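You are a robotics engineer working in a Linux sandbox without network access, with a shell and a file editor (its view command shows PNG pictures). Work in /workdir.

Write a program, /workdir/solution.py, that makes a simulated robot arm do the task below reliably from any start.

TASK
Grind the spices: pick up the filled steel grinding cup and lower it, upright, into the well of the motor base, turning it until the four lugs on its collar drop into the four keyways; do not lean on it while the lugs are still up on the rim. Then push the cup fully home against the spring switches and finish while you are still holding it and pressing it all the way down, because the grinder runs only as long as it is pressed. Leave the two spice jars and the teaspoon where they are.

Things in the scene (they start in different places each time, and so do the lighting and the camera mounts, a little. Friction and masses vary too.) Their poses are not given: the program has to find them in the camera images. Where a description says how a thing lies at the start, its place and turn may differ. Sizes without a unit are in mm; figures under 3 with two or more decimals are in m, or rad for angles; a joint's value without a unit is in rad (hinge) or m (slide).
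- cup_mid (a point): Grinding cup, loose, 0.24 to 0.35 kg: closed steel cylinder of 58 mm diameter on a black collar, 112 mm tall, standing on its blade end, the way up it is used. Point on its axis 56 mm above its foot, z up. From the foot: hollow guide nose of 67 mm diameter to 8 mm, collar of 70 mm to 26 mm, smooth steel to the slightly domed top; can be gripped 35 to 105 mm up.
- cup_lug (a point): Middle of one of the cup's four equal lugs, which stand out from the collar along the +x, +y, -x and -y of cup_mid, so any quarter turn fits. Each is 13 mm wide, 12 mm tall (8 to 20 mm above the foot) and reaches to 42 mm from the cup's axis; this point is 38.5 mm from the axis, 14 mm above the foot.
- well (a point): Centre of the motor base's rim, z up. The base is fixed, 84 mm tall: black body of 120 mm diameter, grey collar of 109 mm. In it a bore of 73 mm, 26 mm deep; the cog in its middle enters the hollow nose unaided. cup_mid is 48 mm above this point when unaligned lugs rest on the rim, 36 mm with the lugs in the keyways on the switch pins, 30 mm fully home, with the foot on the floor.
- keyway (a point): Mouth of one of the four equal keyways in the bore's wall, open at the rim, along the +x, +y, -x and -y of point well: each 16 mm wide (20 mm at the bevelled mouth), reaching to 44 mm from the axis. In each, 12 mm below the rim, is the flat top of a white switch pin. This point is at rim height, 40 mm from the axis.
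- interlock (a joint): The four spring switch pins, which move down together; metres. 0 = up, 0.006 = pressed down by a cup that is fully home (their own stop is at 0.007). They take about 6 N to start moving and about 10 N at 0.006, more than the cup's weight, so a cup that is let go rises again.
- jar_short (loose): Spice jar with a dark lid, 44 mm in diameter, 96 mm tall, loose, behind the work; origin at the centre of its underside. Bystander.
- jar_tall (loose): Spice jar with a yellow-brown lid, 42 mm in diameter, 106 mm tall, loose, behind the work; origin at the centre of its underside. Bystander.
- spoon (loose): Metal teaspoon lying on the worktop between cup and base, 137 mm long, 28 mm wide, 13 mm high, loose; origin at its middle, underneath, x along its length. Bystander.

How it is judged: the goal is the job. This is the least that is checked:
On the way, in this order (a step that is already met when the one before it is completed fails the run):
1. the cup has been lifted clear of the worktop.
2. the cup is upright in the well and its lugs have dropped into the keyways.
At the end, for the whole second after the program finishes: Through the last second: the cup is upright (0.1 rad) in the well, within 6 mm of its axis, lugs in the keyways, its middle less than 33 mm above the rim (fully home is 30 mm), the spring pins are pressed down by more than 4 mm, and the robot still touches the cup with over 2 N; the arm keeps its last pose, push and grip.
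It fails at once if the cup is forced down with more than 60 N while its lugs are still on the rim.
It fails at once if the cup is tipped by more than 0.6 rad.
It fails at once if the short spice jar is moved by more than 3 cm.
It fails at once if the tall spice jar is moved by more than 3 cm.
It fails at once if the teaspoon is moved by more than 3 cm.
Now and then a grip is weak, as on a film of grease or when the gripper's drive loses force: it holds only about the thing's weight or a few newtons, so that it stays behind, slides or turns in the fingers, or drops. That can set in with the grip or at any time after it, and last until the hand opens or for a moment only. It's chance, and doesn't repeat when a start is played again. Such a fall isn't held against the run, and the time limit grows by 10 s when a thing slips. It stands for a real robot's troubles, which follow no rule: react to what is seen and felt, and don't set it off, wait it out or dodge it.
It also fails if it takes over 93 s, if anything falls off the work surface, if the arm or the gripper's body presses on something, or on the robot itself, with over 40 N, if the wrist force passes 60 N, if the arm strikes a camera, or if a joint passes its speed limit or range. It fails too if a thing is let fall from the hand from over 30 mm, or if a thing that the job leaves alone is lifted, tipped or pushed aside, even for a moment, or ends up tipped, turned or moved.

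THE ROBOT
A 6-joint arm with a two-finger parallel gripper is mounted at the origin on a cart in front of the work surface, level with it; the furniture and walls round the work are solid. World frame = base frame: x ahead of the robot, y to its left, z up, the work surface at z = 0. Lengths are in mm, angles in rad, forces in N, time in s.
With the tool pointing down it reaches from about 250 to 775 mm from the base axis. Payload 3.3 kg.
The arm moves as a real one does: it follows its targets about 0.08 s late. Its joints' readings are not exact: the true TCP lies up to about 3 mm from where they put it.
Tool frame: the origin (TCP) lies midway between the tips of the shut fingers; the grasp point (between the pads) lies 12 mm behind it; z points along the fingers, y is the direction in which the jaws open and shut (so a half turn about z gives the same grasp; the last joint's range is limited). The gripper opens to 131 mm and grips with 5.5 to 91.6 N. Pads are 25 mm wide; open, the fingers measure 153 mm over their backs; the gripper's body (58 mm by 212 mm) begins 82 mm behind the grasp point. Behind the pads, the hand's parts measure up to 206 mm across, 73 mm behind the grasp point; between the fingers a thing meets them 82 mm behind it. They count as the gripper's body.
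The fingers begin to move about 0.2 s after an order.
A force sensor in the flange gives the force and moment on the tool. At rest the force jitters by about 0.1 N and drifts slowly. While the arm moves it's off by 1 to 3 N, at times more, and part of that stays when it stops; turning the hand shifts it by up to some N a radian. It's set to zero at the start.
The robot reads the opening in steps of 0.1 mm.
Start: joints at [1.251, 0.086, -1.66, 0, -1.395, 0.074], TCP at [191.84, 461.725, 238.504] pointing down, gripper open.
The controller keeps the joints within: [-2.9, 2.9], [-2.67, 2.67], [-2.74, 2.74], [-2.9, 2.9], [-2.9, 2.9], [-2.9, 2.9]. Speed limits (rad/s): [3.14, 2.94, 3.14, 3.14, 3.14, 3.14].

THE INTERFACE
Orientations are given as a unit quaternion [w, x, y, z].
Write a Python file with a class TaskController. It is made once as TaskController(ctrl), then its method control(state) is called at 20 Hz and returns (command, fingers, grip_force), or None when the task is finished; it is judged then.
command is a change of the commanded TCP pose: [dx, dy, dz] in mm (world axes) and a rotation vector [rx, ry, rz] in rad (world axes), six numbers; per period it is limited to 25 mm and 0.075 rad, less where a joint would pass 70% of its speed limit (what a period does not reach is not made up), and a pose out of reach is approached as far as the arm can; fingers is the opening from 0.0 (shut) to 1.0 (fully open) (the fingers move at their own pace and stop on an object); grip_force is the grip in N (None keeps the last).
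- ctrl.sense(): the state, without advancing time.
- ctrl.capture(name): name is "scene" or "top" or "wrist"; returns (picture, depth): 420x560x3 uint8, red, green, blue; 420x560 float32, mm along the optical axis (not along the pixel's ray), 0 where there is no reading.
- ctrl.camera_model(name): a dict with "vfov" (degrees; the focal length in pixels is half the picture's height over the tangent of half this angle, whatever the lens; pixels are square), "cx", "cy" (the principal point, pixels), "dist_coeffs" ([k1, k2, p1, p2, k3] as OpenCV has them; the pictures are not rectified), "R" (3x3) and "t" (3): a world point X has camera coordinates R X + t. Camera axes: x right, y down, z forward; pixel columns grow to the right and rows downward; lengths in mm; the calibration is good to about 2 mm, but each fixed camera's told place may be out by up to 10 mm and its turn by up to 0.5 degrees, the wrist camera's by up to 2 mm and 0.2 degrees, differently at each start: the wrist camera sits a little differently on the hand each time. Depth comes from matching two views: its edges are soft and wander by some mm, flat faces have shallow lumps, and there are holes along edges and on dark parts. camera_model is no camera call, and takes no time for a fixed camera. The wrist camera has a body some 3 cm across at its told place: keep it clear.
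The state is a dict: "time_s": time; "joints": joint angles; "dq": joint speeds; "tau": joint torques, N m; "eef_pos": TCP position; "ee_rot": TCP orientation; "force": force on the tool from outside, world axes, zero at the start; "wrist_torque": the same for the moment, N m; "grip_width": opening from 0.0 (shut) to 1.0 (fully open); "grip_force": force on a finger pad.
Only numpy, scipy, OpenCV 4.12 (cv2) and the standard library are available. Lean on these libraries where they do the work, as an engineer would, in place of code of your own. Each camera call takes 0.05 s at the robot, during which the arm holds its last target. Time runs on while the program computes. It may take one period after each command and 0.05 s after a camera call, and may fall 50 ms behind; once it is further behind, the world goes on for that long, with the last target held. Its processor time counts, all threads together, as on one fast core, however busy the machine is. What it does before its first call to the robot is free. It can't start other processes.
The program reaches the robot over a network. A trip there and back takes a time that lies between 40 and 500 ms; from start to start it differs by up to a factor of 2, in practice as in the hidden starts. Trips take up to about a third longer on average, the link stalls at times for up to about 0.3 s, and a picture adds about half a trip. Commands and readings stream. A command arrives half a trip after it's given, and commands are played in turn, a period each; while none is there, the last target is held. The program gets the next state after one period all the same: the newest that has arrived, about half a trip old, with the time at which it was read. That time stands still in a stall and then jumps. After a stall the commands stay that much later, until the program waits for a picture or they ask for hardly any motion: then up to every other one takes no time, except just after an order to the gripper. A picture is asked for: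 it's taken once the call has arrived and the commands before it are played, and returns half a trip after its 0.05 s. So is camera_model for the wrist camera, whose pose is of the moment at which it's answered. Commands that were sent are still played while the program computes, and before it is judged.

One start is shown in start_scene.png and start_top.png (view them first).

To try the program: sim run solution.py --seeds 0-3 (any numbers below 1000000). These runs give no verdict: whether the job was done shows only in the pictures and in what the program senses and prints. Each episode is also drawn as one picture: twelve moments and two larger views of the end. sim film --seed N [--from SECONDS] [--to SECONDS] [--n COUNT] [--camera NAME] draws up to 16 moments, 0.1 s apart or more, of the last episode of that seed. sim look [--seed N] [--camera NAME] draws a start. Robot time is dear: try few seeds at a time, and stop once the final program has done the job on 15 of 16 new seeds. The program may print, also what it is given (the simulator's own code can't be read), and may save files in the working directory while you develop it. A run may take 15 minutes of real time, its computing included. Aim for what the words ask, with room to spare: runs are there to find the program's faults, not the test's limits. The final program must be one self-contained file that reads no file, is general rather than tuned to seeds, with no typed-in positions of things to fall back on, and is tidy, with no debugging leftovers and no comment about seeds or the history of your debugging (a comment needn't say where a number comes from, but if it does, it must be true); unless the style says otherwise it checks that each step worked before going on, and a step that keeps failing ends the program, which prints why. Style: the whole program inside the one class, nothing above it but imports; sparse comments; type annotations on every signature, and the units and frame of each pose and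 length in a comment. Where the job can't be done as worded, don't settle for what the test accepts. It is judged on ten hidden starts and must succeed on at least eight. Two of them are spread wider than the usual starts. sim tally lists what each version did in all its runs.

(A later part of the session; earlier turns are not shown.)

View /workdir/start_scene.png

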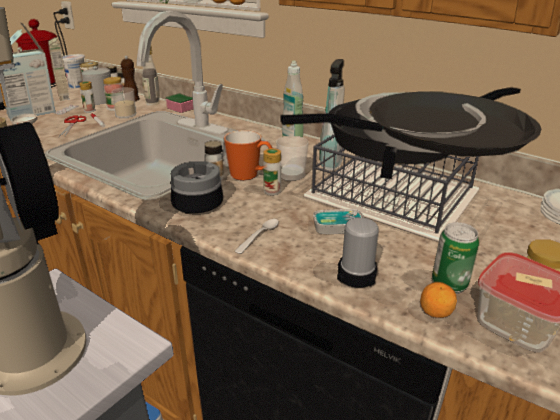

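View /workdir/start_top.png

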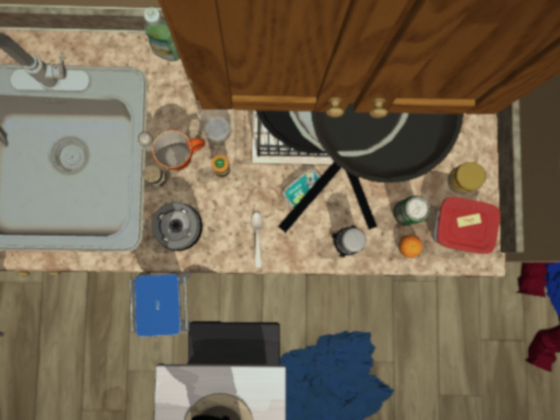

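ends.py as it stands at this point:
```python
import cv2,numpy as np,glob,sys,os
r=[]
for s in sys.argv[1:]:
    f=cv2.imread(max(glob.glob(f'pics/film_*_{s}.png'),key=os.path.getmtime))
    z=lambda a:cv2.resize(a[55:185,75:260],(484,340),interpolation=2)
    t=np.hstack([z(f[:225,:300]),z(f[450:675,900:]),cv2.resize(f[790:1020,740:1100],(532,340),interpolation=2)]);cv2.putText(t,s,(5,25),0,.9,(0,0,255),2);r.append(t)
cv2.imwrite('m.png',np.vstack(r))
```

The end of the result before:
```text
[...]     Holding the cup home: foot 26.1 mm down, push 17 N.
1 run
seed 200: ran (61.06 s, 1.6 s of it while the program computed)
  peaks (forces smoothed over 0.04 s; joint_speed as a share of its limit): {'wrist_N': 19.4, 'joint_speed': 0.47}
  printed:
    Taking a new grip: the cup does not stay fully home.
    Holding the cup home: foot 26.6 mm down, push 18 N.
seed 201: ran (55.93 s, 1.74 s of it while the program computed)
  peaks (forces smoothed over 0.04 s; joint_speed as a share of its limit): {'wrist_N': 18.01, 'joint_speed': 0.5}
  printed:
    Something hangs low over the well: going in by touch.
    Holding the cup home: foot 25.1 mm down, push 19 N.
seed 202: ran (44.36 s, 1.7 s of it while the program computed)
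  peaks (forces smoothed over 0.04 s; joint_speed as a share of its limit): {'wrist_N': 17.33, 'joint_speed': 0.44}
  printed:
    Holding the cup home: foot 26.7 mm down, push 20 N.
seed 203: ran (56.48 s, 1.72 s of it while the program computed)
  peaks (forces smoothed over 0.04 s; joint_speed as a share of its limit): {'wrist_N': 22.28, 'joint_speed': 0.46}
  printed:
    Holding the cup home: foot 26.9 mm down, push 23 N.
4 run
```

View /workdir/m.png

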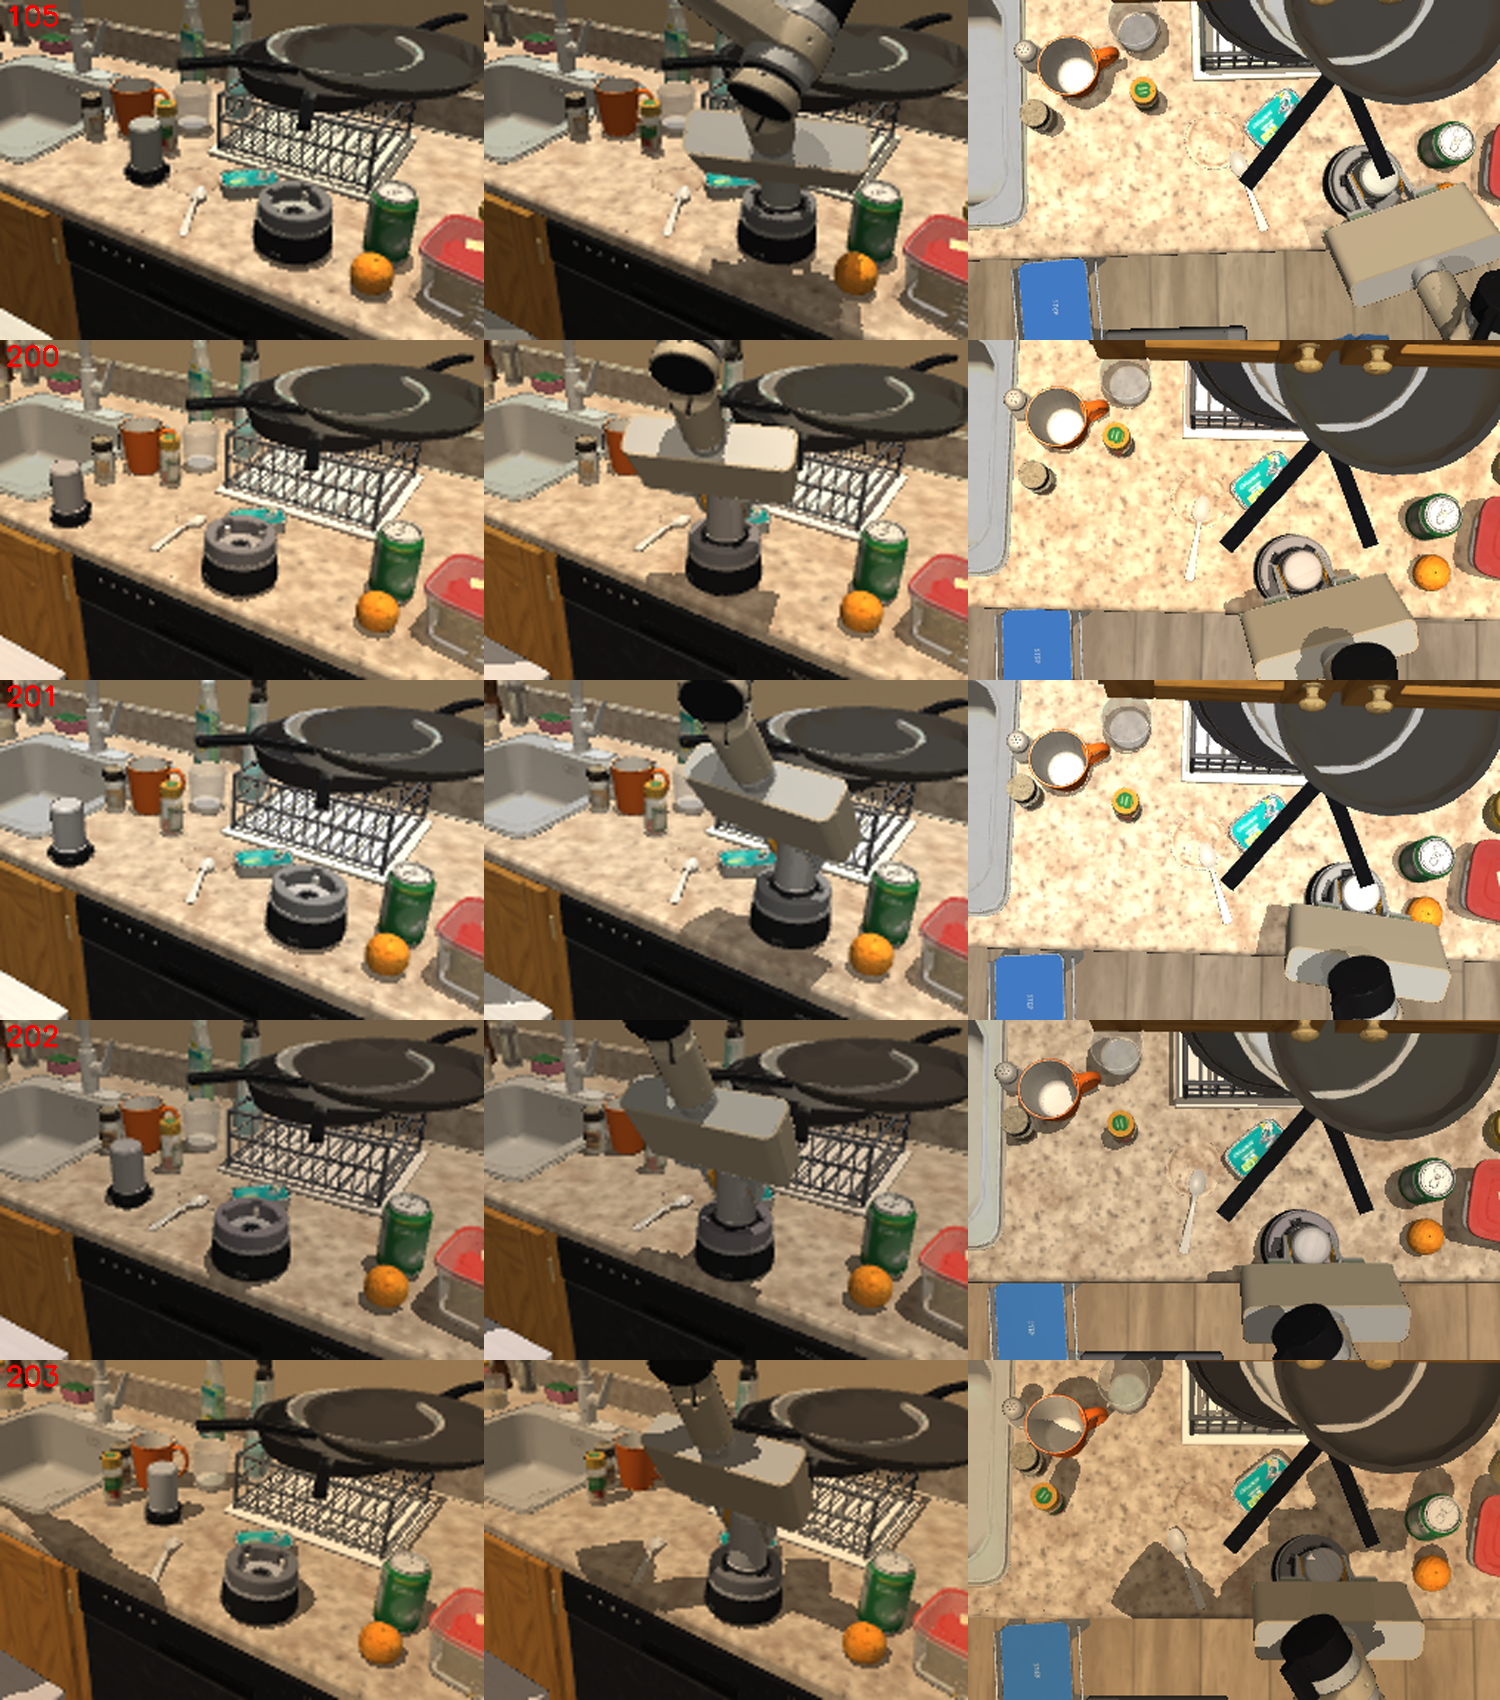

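```bash
cd /workdir; sim run solution.py --seeds 204-207 | grep -v drawn; python3 ends.py 204 205 206 207
```

View /workdir/m.png

```text
seed 204: ran (49.36 s, 1.83 s of it while the program computed)
  peaks (forces smoothed over 0.04 s; joint_speed as a share of its limit): {'wrist_N': 16.91, 'joint_speed': 0.48}
  printed:
    Holding the cup home: foot 27.0 mm down, push 19 N.
seed 205: ran (62.17 s, 1.78 s of it while the program computed)
  peaks (forces smoothed over 0.04 s; joint_speed as a share of its limit): {'wrist_N': 14.78, 'joint_speed': 0.46}
  printed:
    Something hangs low over the well: going in by touch.
    Holding the cup home: foot 26.1 mm down, push 17 N.
seed 206: ran (44.99 s, 1.79 s of it while the program computed)
  peaks (forces smoothed over 0.04 s; joint_speed as a share of its limit): {'wrist_N': 17.14, 'joint_speed': 0.47}
  printed:
    Holding the cup home: foot 25.5 mm down, push 19 N.
seed 207: ran (52.54 s, 1.62 s of it while the program computed)
  peaks (forces smoothed over 0.04 s; joint_speed as a share of its limit): {'wrist_N': 18.86, 'joint_speed': 0.47}
  printed:
    Holding the cup home: foot 26.4 mm down, push 20 N.
4 run
```

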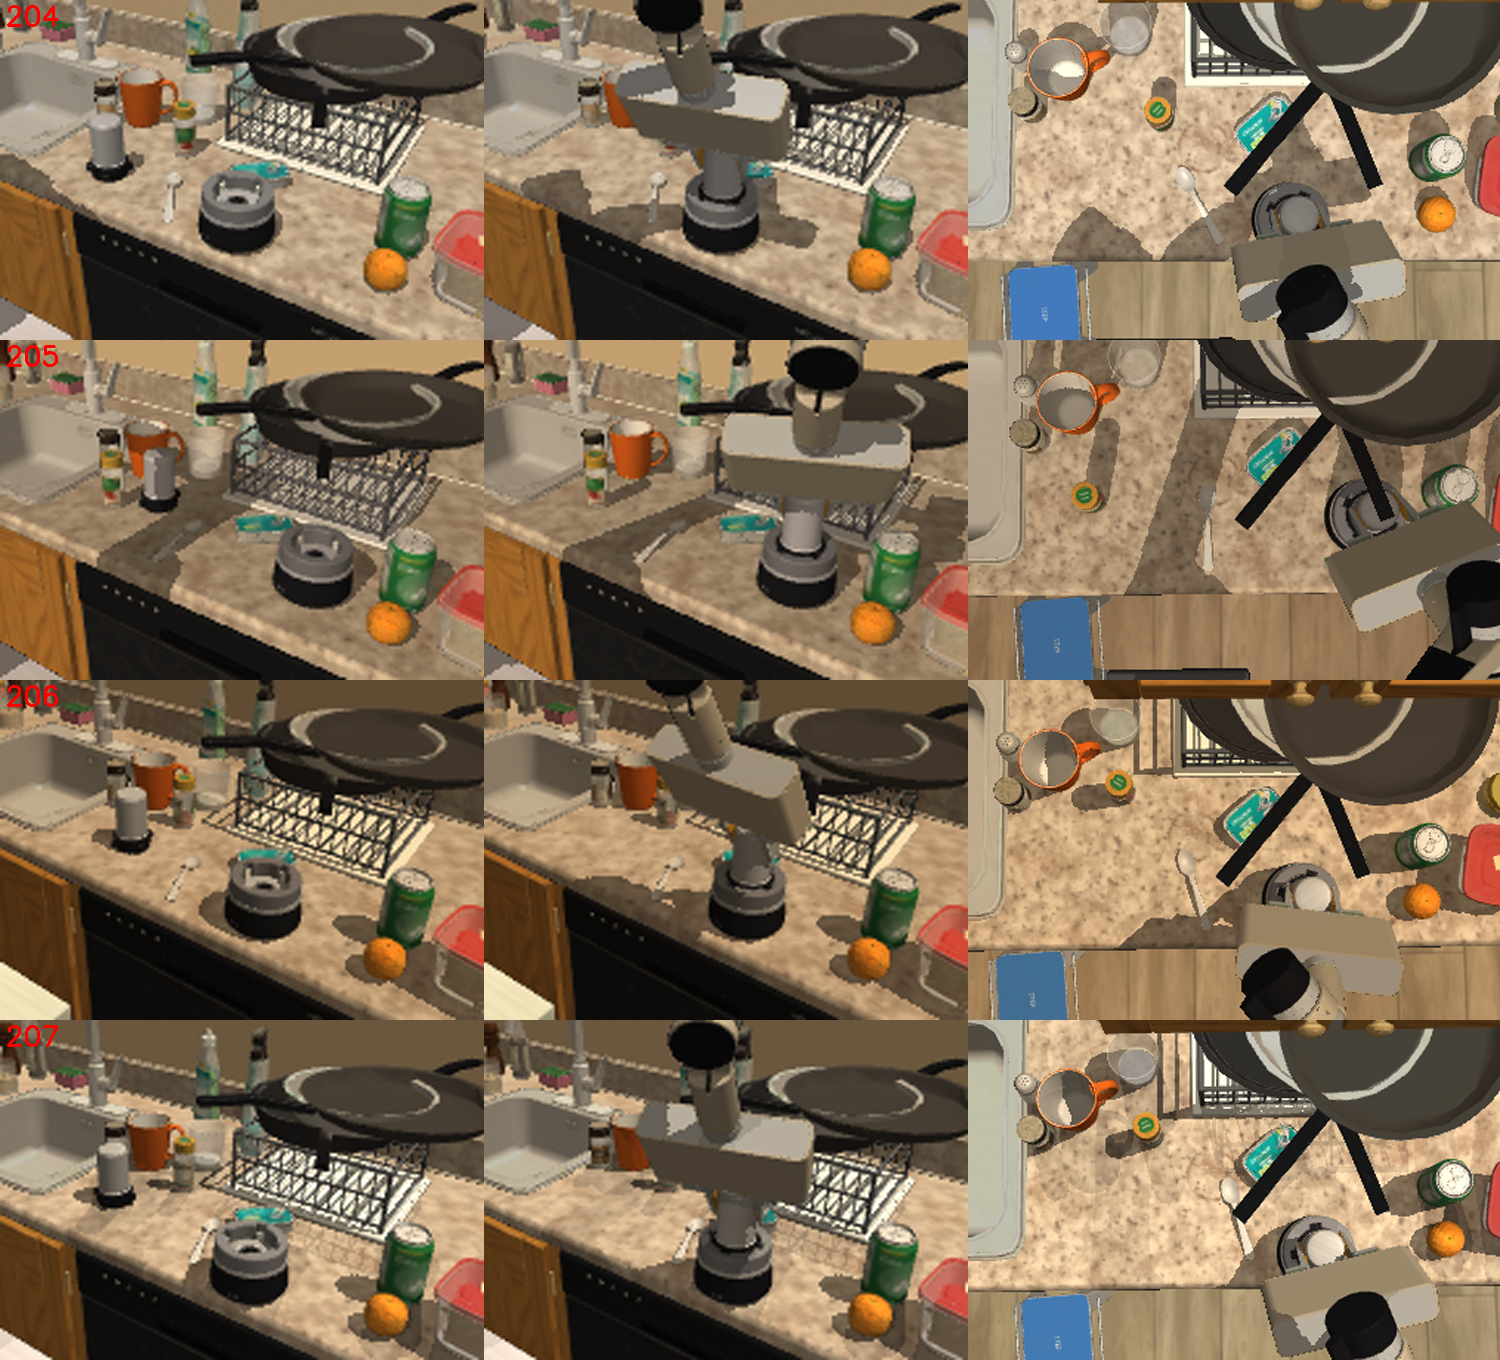

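```bash
cd /workdir; sim run solution.py --seeds 208-211 | grep -v drawn; python3 ends.py 208 209 210 211
```

View /workdir/m.png

```text
seed 208: ran (46.24 s, 1.76 s of it while the program computed)
  peaks (forces smoothed over 0.04 s; joint_speed as a share of its limit): {'wrist_N': 18.58, 'joint_speed': 0.49}
  printed:
    Something hangs low over the well: going in by touch.
    Holding the cup home: foot 24.8 mm down, push 20 N.
seed 209: ran (49.98 s, 1.87 s of it while the program computed)
  peaks (forces smoothed over 0.04 s; joint_speed as a share of its limit): {'wrist_N': 19.17, 'joint_speed': 0.48}
  printed:
    Holding the cup home: foot 26.0 mm down, push 21 N.
seed 210: ran (52.08 s, 1.96 s of it while the program computed)
  peaks (forces smoothed over 0.04 s; joint_speed as a share of its limit): {'wrist_N': 16.93, 'joint_speed': 0.47}
  printed:
    Holding the cup home: foot 26.8 mm down, push 19 N.
seed 211: ran (51.79 s, 1.66 s of it while the program computed)
  peaks (forces smoothed over 0.04 s; joint_speed as a share of its limit): {'wrist_N': 20.71, 'joint_speed': 0.49}
  printed:
    Holding the cup home: foot 25.3 mm down, push 21 N.
4 run
```

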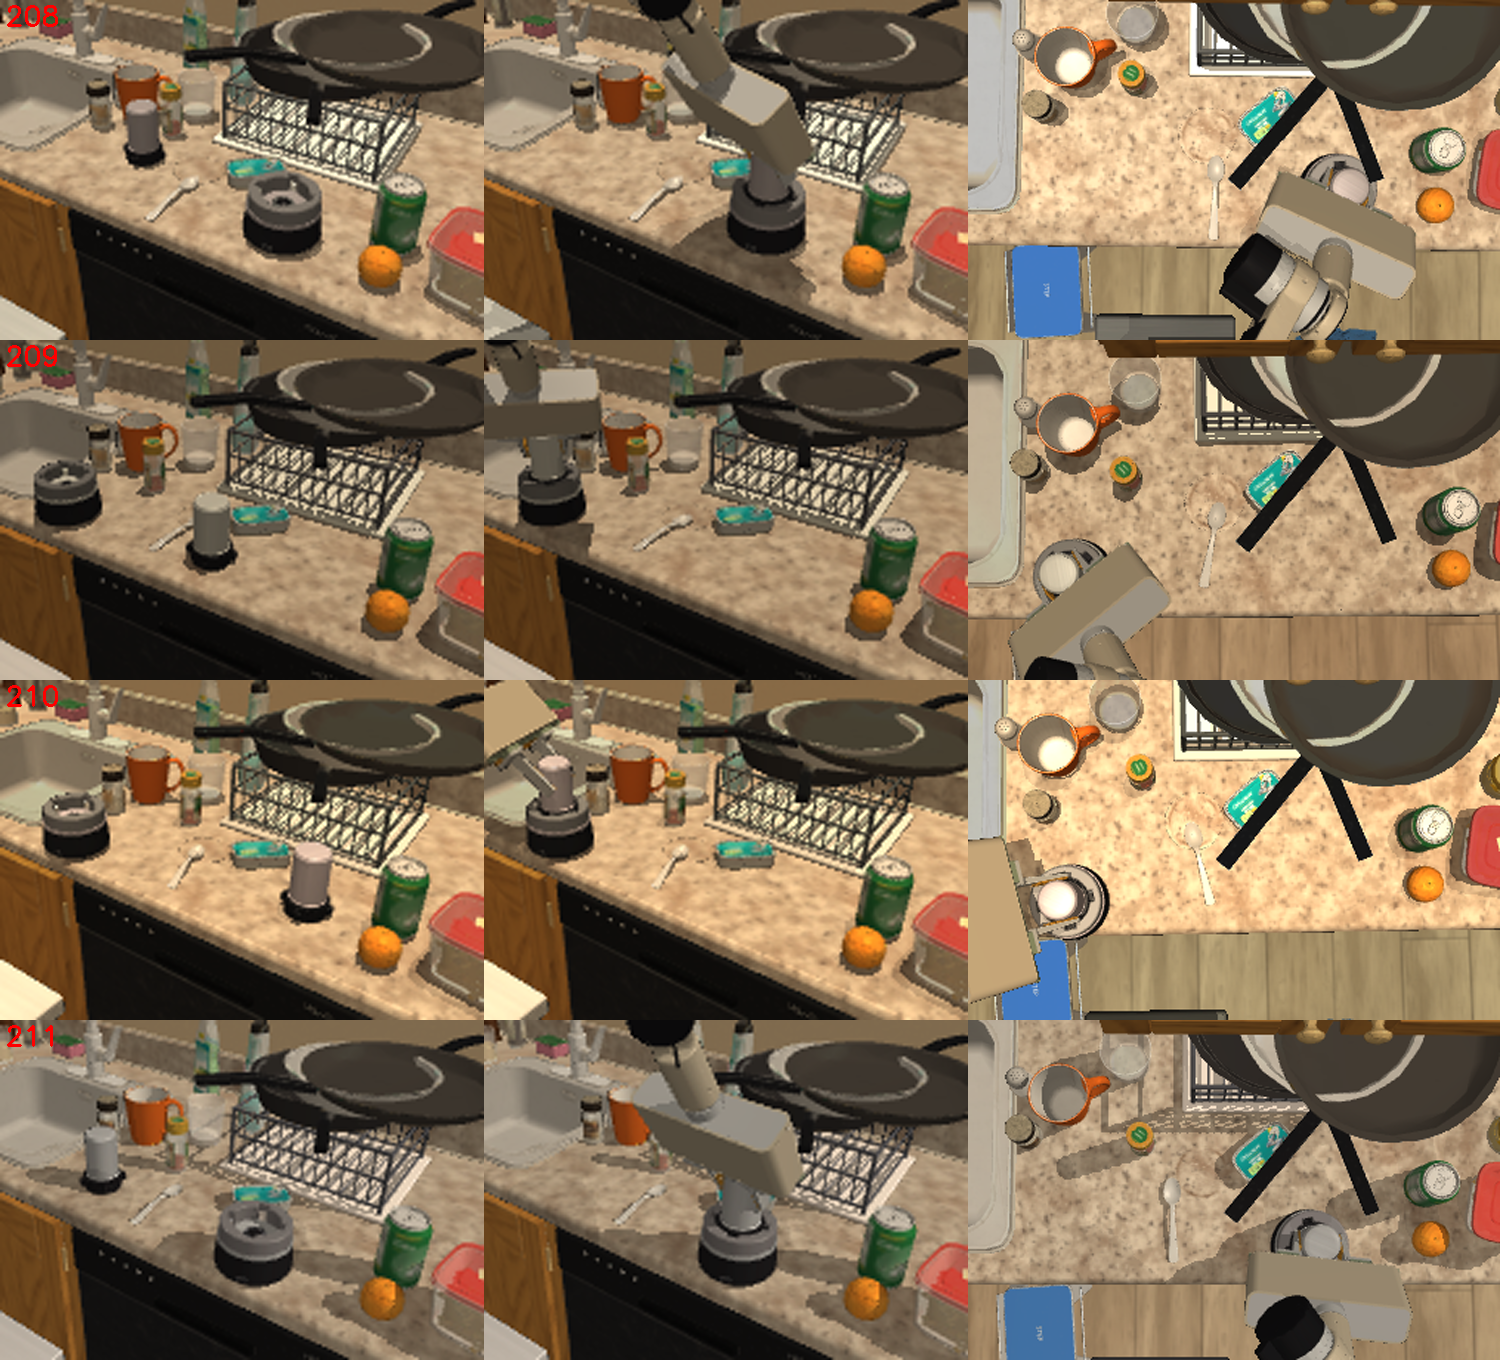

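```bash
cd /workdir; sim run solution.py --seeds 212-215 | grep -v drawn; python3 ends.py 212 213 214 215; sim tally; python3 - <<'E'
import ast,re
src=open('solution.py').read();t=ast.parse(src)
print({type(n).__name__ for n in t.body}, len(src.splitlines()))
print('unannotated',[n.name for n in ast.walk(t) if isinstance(n,ast.FunctionDef) and (n.returns is None or any(a.annotation is None and a.arg!='self' for a in n.args.args))])
print('unused',[w for w in set(re.findall(r'\b[A-Z][A-Z_]{2,}\b|(?<=def )_\w+',src)) if len(re.findall(r'\b'+w+r'\b',src))<2], re.findall(r'dbg|seed|open\(.+\)|todo',src))
E
```

View /workdir/m.png

```text
seed 212: ran (53.7 s, 1.9 s of it while the program computed)
  peaks (forces smoothed over 0.04 s; joint_speed as a share of its limit): {'wrist_N': 22.01, 'joint_speed': 0.5}
  printed:
    Holding the cup home: foot 26.6 mm down, push 22 N.
seed 213: ran (55.13 s, 1.47 s of it while the program computed)
  peaks (forces smoothed over 0.04 s; joint_speed as a share of its limit): {'wrist_N': 20.69, 'joint_speed': 0.54}
  printed:
    Something hangs low over the well: going in by touch.
    Holding the cup home: foot 26.1 mm down, push 22 N.
seed 214: ran (47.39 s, 1.86 s of it while the program computed)
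  peaks (forces smoothed over 0.04 s; joint_speed as a share of its limit): {'wrist_N': 19.25, 'joint_speed': 0.48}
  printed:
    Holding the cup home: foot 24.1 mm down, push 21 N.
seed 215: ran (77.95 s, 2.3 s of it while the program computed)
  peaks (forces smoothed over 0.04 s; joint_speed as a share of its limit): {'wrist_N': 35.75, 'joint_speed': 0.39}
  printed:
    Something hangs low over the well: going in by touch.
    Taking a new grip: something was in the way.
    Something hangs low over the well: going in by touch.
    Holding the cup home: foot 23.5 mm down, push 23 N.
4 run
versions 1-7: 19 runs
version 8, dev.py: 4 runs, on seeds 10,17,24,26; peak wrist force 18 N, highest fall 0 mm, largest shift of a thing to be left alone 0 mm
version 9, f_behind.py: 1 runs, on seeds 5; peak wrist force 22 N, highest fall 0 mm, largest shift of a thing to be left alone 0 mm
version 10, f_press.py: 1 runs, on seeds 6; peak wrist force 25 N, highest fall 1 mm, largest shift of a thing to be left alone 0 mm
version 11, f_drop.py: 1 runs, on seeds 7; peak wrist force 3 N, highest fall 5 mm, largest shift of a thing to be left alone 0 mm
version 12, f_angle.py: 1 runs, on seeds 8; peak wrist force 21 N, highest fall 0 mm, largest shift of a thing to be left alone 0 mm
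version 13, f_rim.py: 1 runs, on seeds 11; peak wrist force 16 N, highest fall 1 mm, largest shift of a thing to be left alone 0 mm
version 14, f_drop.py: 1 runs, on seeds 9; peak wrist force 20 N, highest fall 33 mm, largest shift of a thing to be left alone 0 mm
version 15, f_angle.py: 1 runs, on seeds 8; peak wrist force 20 N, highest fall 0 mm, largest shift of a thing to be left alone 0 mm
version 16, f_rim.py: 1 runs, on seeds 11; peak wrist force 22 N, highest fall 5 mm, largest shift of a thing to be left alone 0 mm
version 17, solution.py: 8 runs, on seeds 10,100-106; peak wrist force 22 N, highest fall 0 mm, largest shift of a thing to be left alone 0 mm
version 18, dev.py: 1 runs, on seeds 105; peak wrist force 10 N, highest fall 0 mm, largest shift of a thing to be left alone 0 mm
version 19, solution.py as it stands: 17 runs, on seeds 105,200-215; peak wrist force 36 N, highest fall 2 mm, largest shift of a thing to be left alone 0 mm
{'Import', 'ClassDef', 'ImportFrom'} 928
unannotated []
unused ['__init__', 'INTER_LINEAR', 'INTER_CUBIC'] ['open(self)']
```

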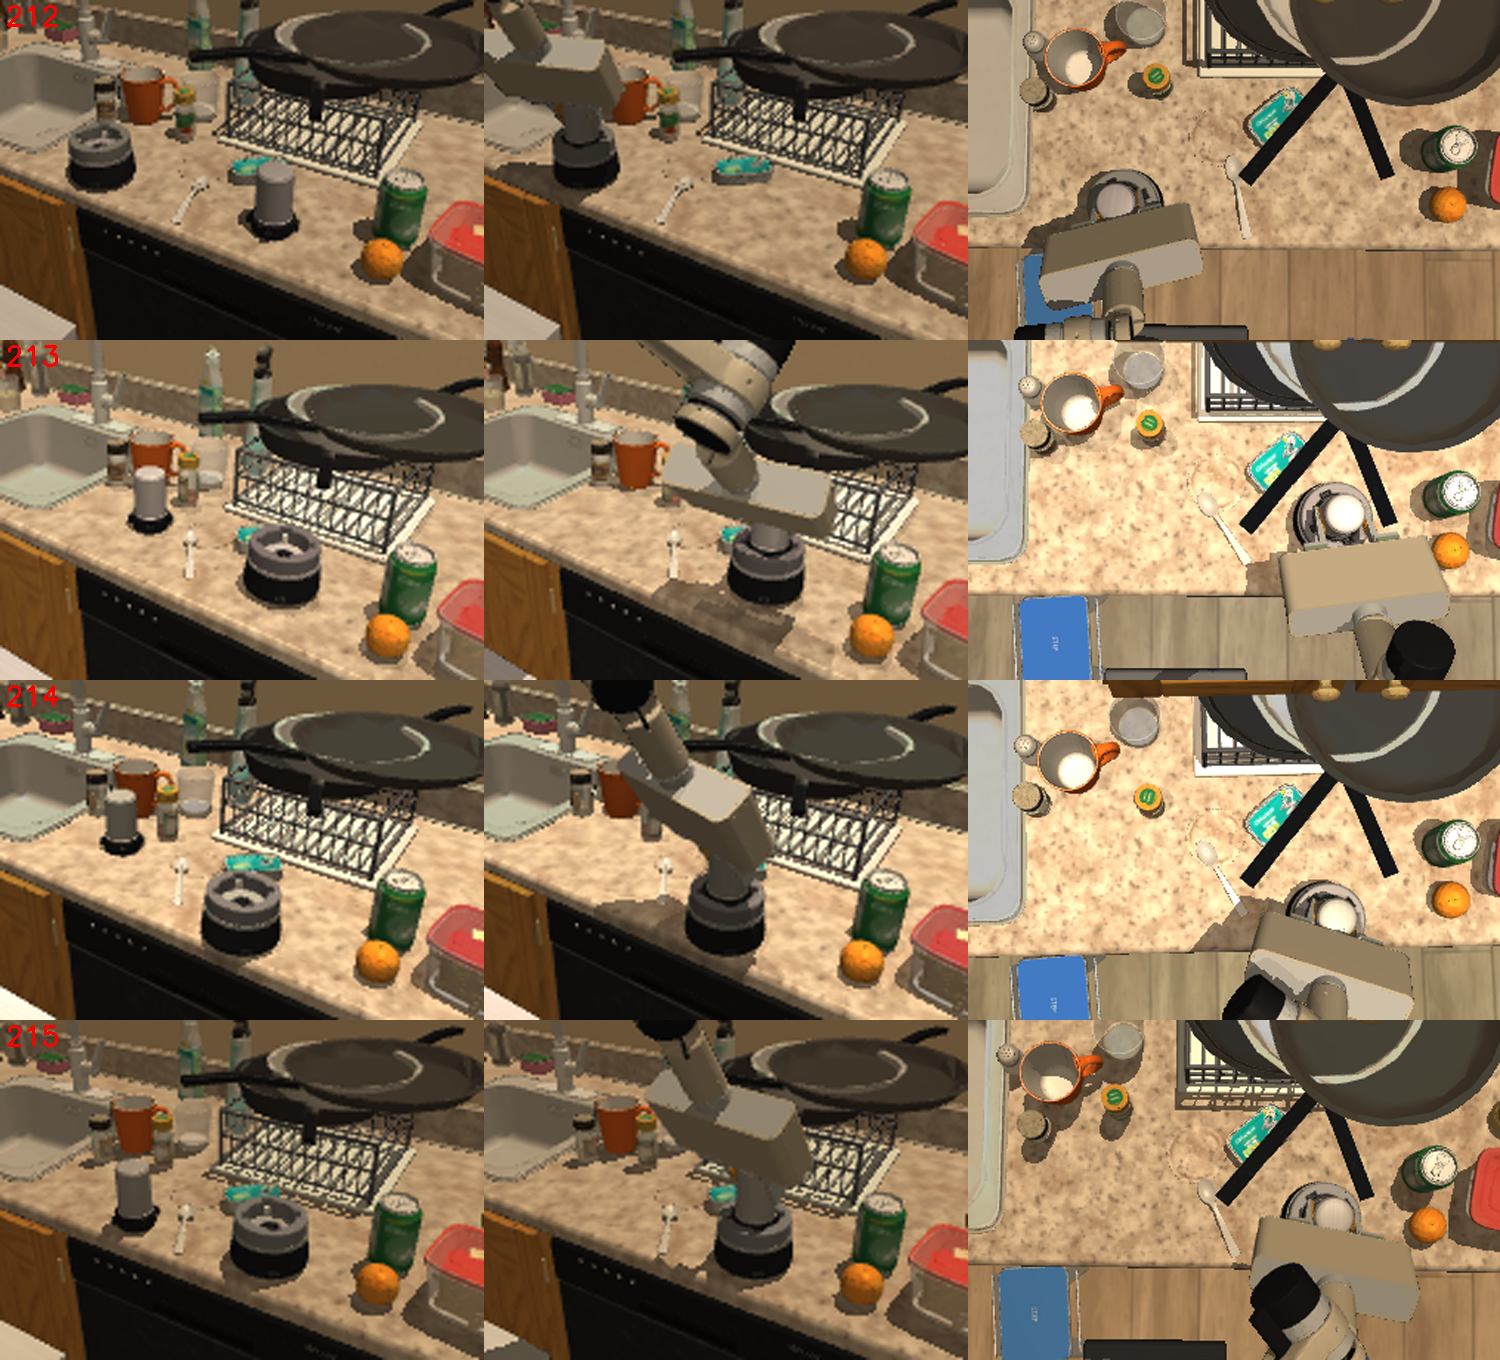

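```bash
cd /workdir; f=$(sim film --seed 215 --from 24 --to 31 --n 6 --camera scene | awk '{print $2}'); g=$(sim film --seed 215 --from 24 --to 31 --n 6 --camera wrist | awk '{print $2}'); python3 -c "
import cv2,numpy as np
a=cv2.imread('$f');b=cv2.imread('$g');print(a.shape)
t=[cv2.resize(a[r*300+85:r*300+210,c*400+165:c*400+332],(400,300),interpolation=2) for r in (0,1) for c in range(3)]
cv2.imwrite('m.png',np.vstack([np.hstack(t[:3]),np.hstack(t[3:]),b]))"
for s in 215:77.5 214:47 211:51.3 204:49; do cp $(sim film --seed ${s%:*} --from ${s#*:} --n 1 --camera scene | awk '{print $2}') e_${s%:*}.png; done; python3 -c "
import cv2,numpy as np
o=[]
for s in (215,214,211,204):
    a=cv2.imread(f'e_{s}.png');h,w=a.shape[:2];w=h*4//3;o.append(cv2.resize(a[int(.42*h):int(.75*h),int(.42*w):int(.7*w)],(420,370),interpolation=2))
cv2.imwrite('m2.png',np.hstack(o))"
```

View /workdir/m.png

View /workdir/m2.png

```text
(600, 1200, 3)
```

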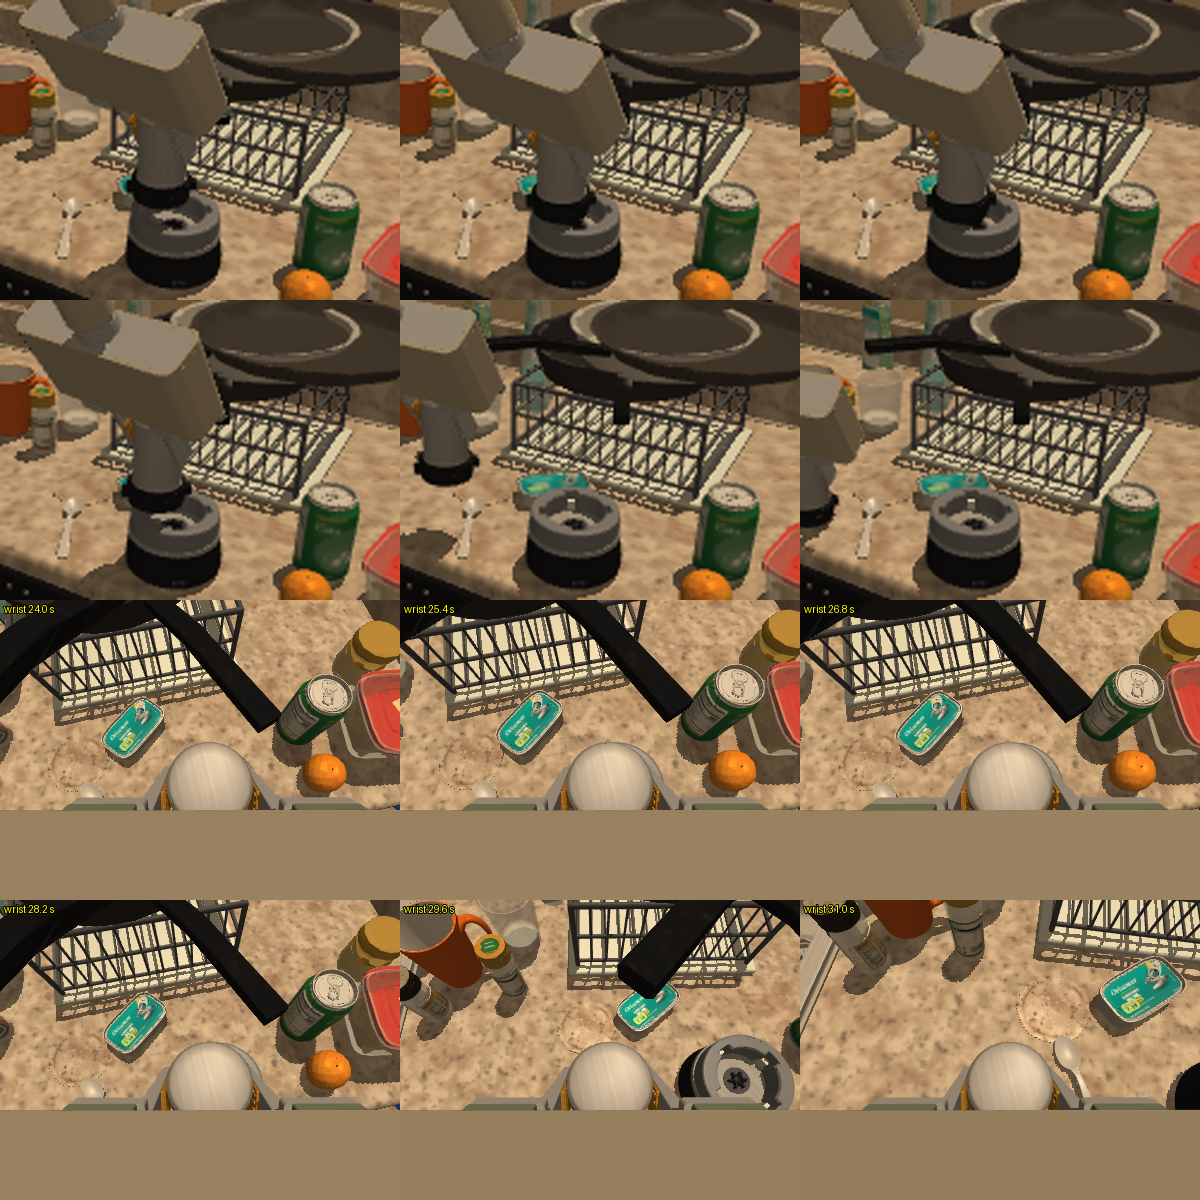

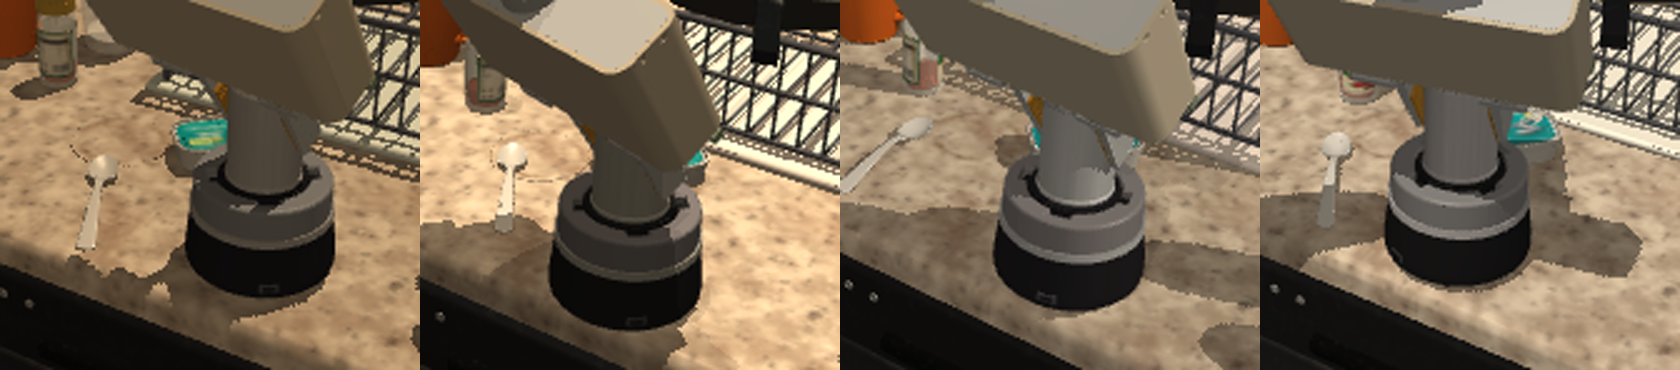

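```bash
cd /workdir; mkdir -p scratch; for f in *.py *.txt m.png m2.png e_*.png data; do [ "$f" != solution.py ] && mv "$f" scratch/; done; rm -rf __pycache__; ls; sim tally | tail -1
```

```text
pics
scratch
solution.py
start_scene.png
start_top.png
version 19, solution.py as it stands: 17 runs, on seeds 105,200-215; peak wrist force 36 N, highest fall 2 mm, largest shift of a thing to be left alone 0 mm
```

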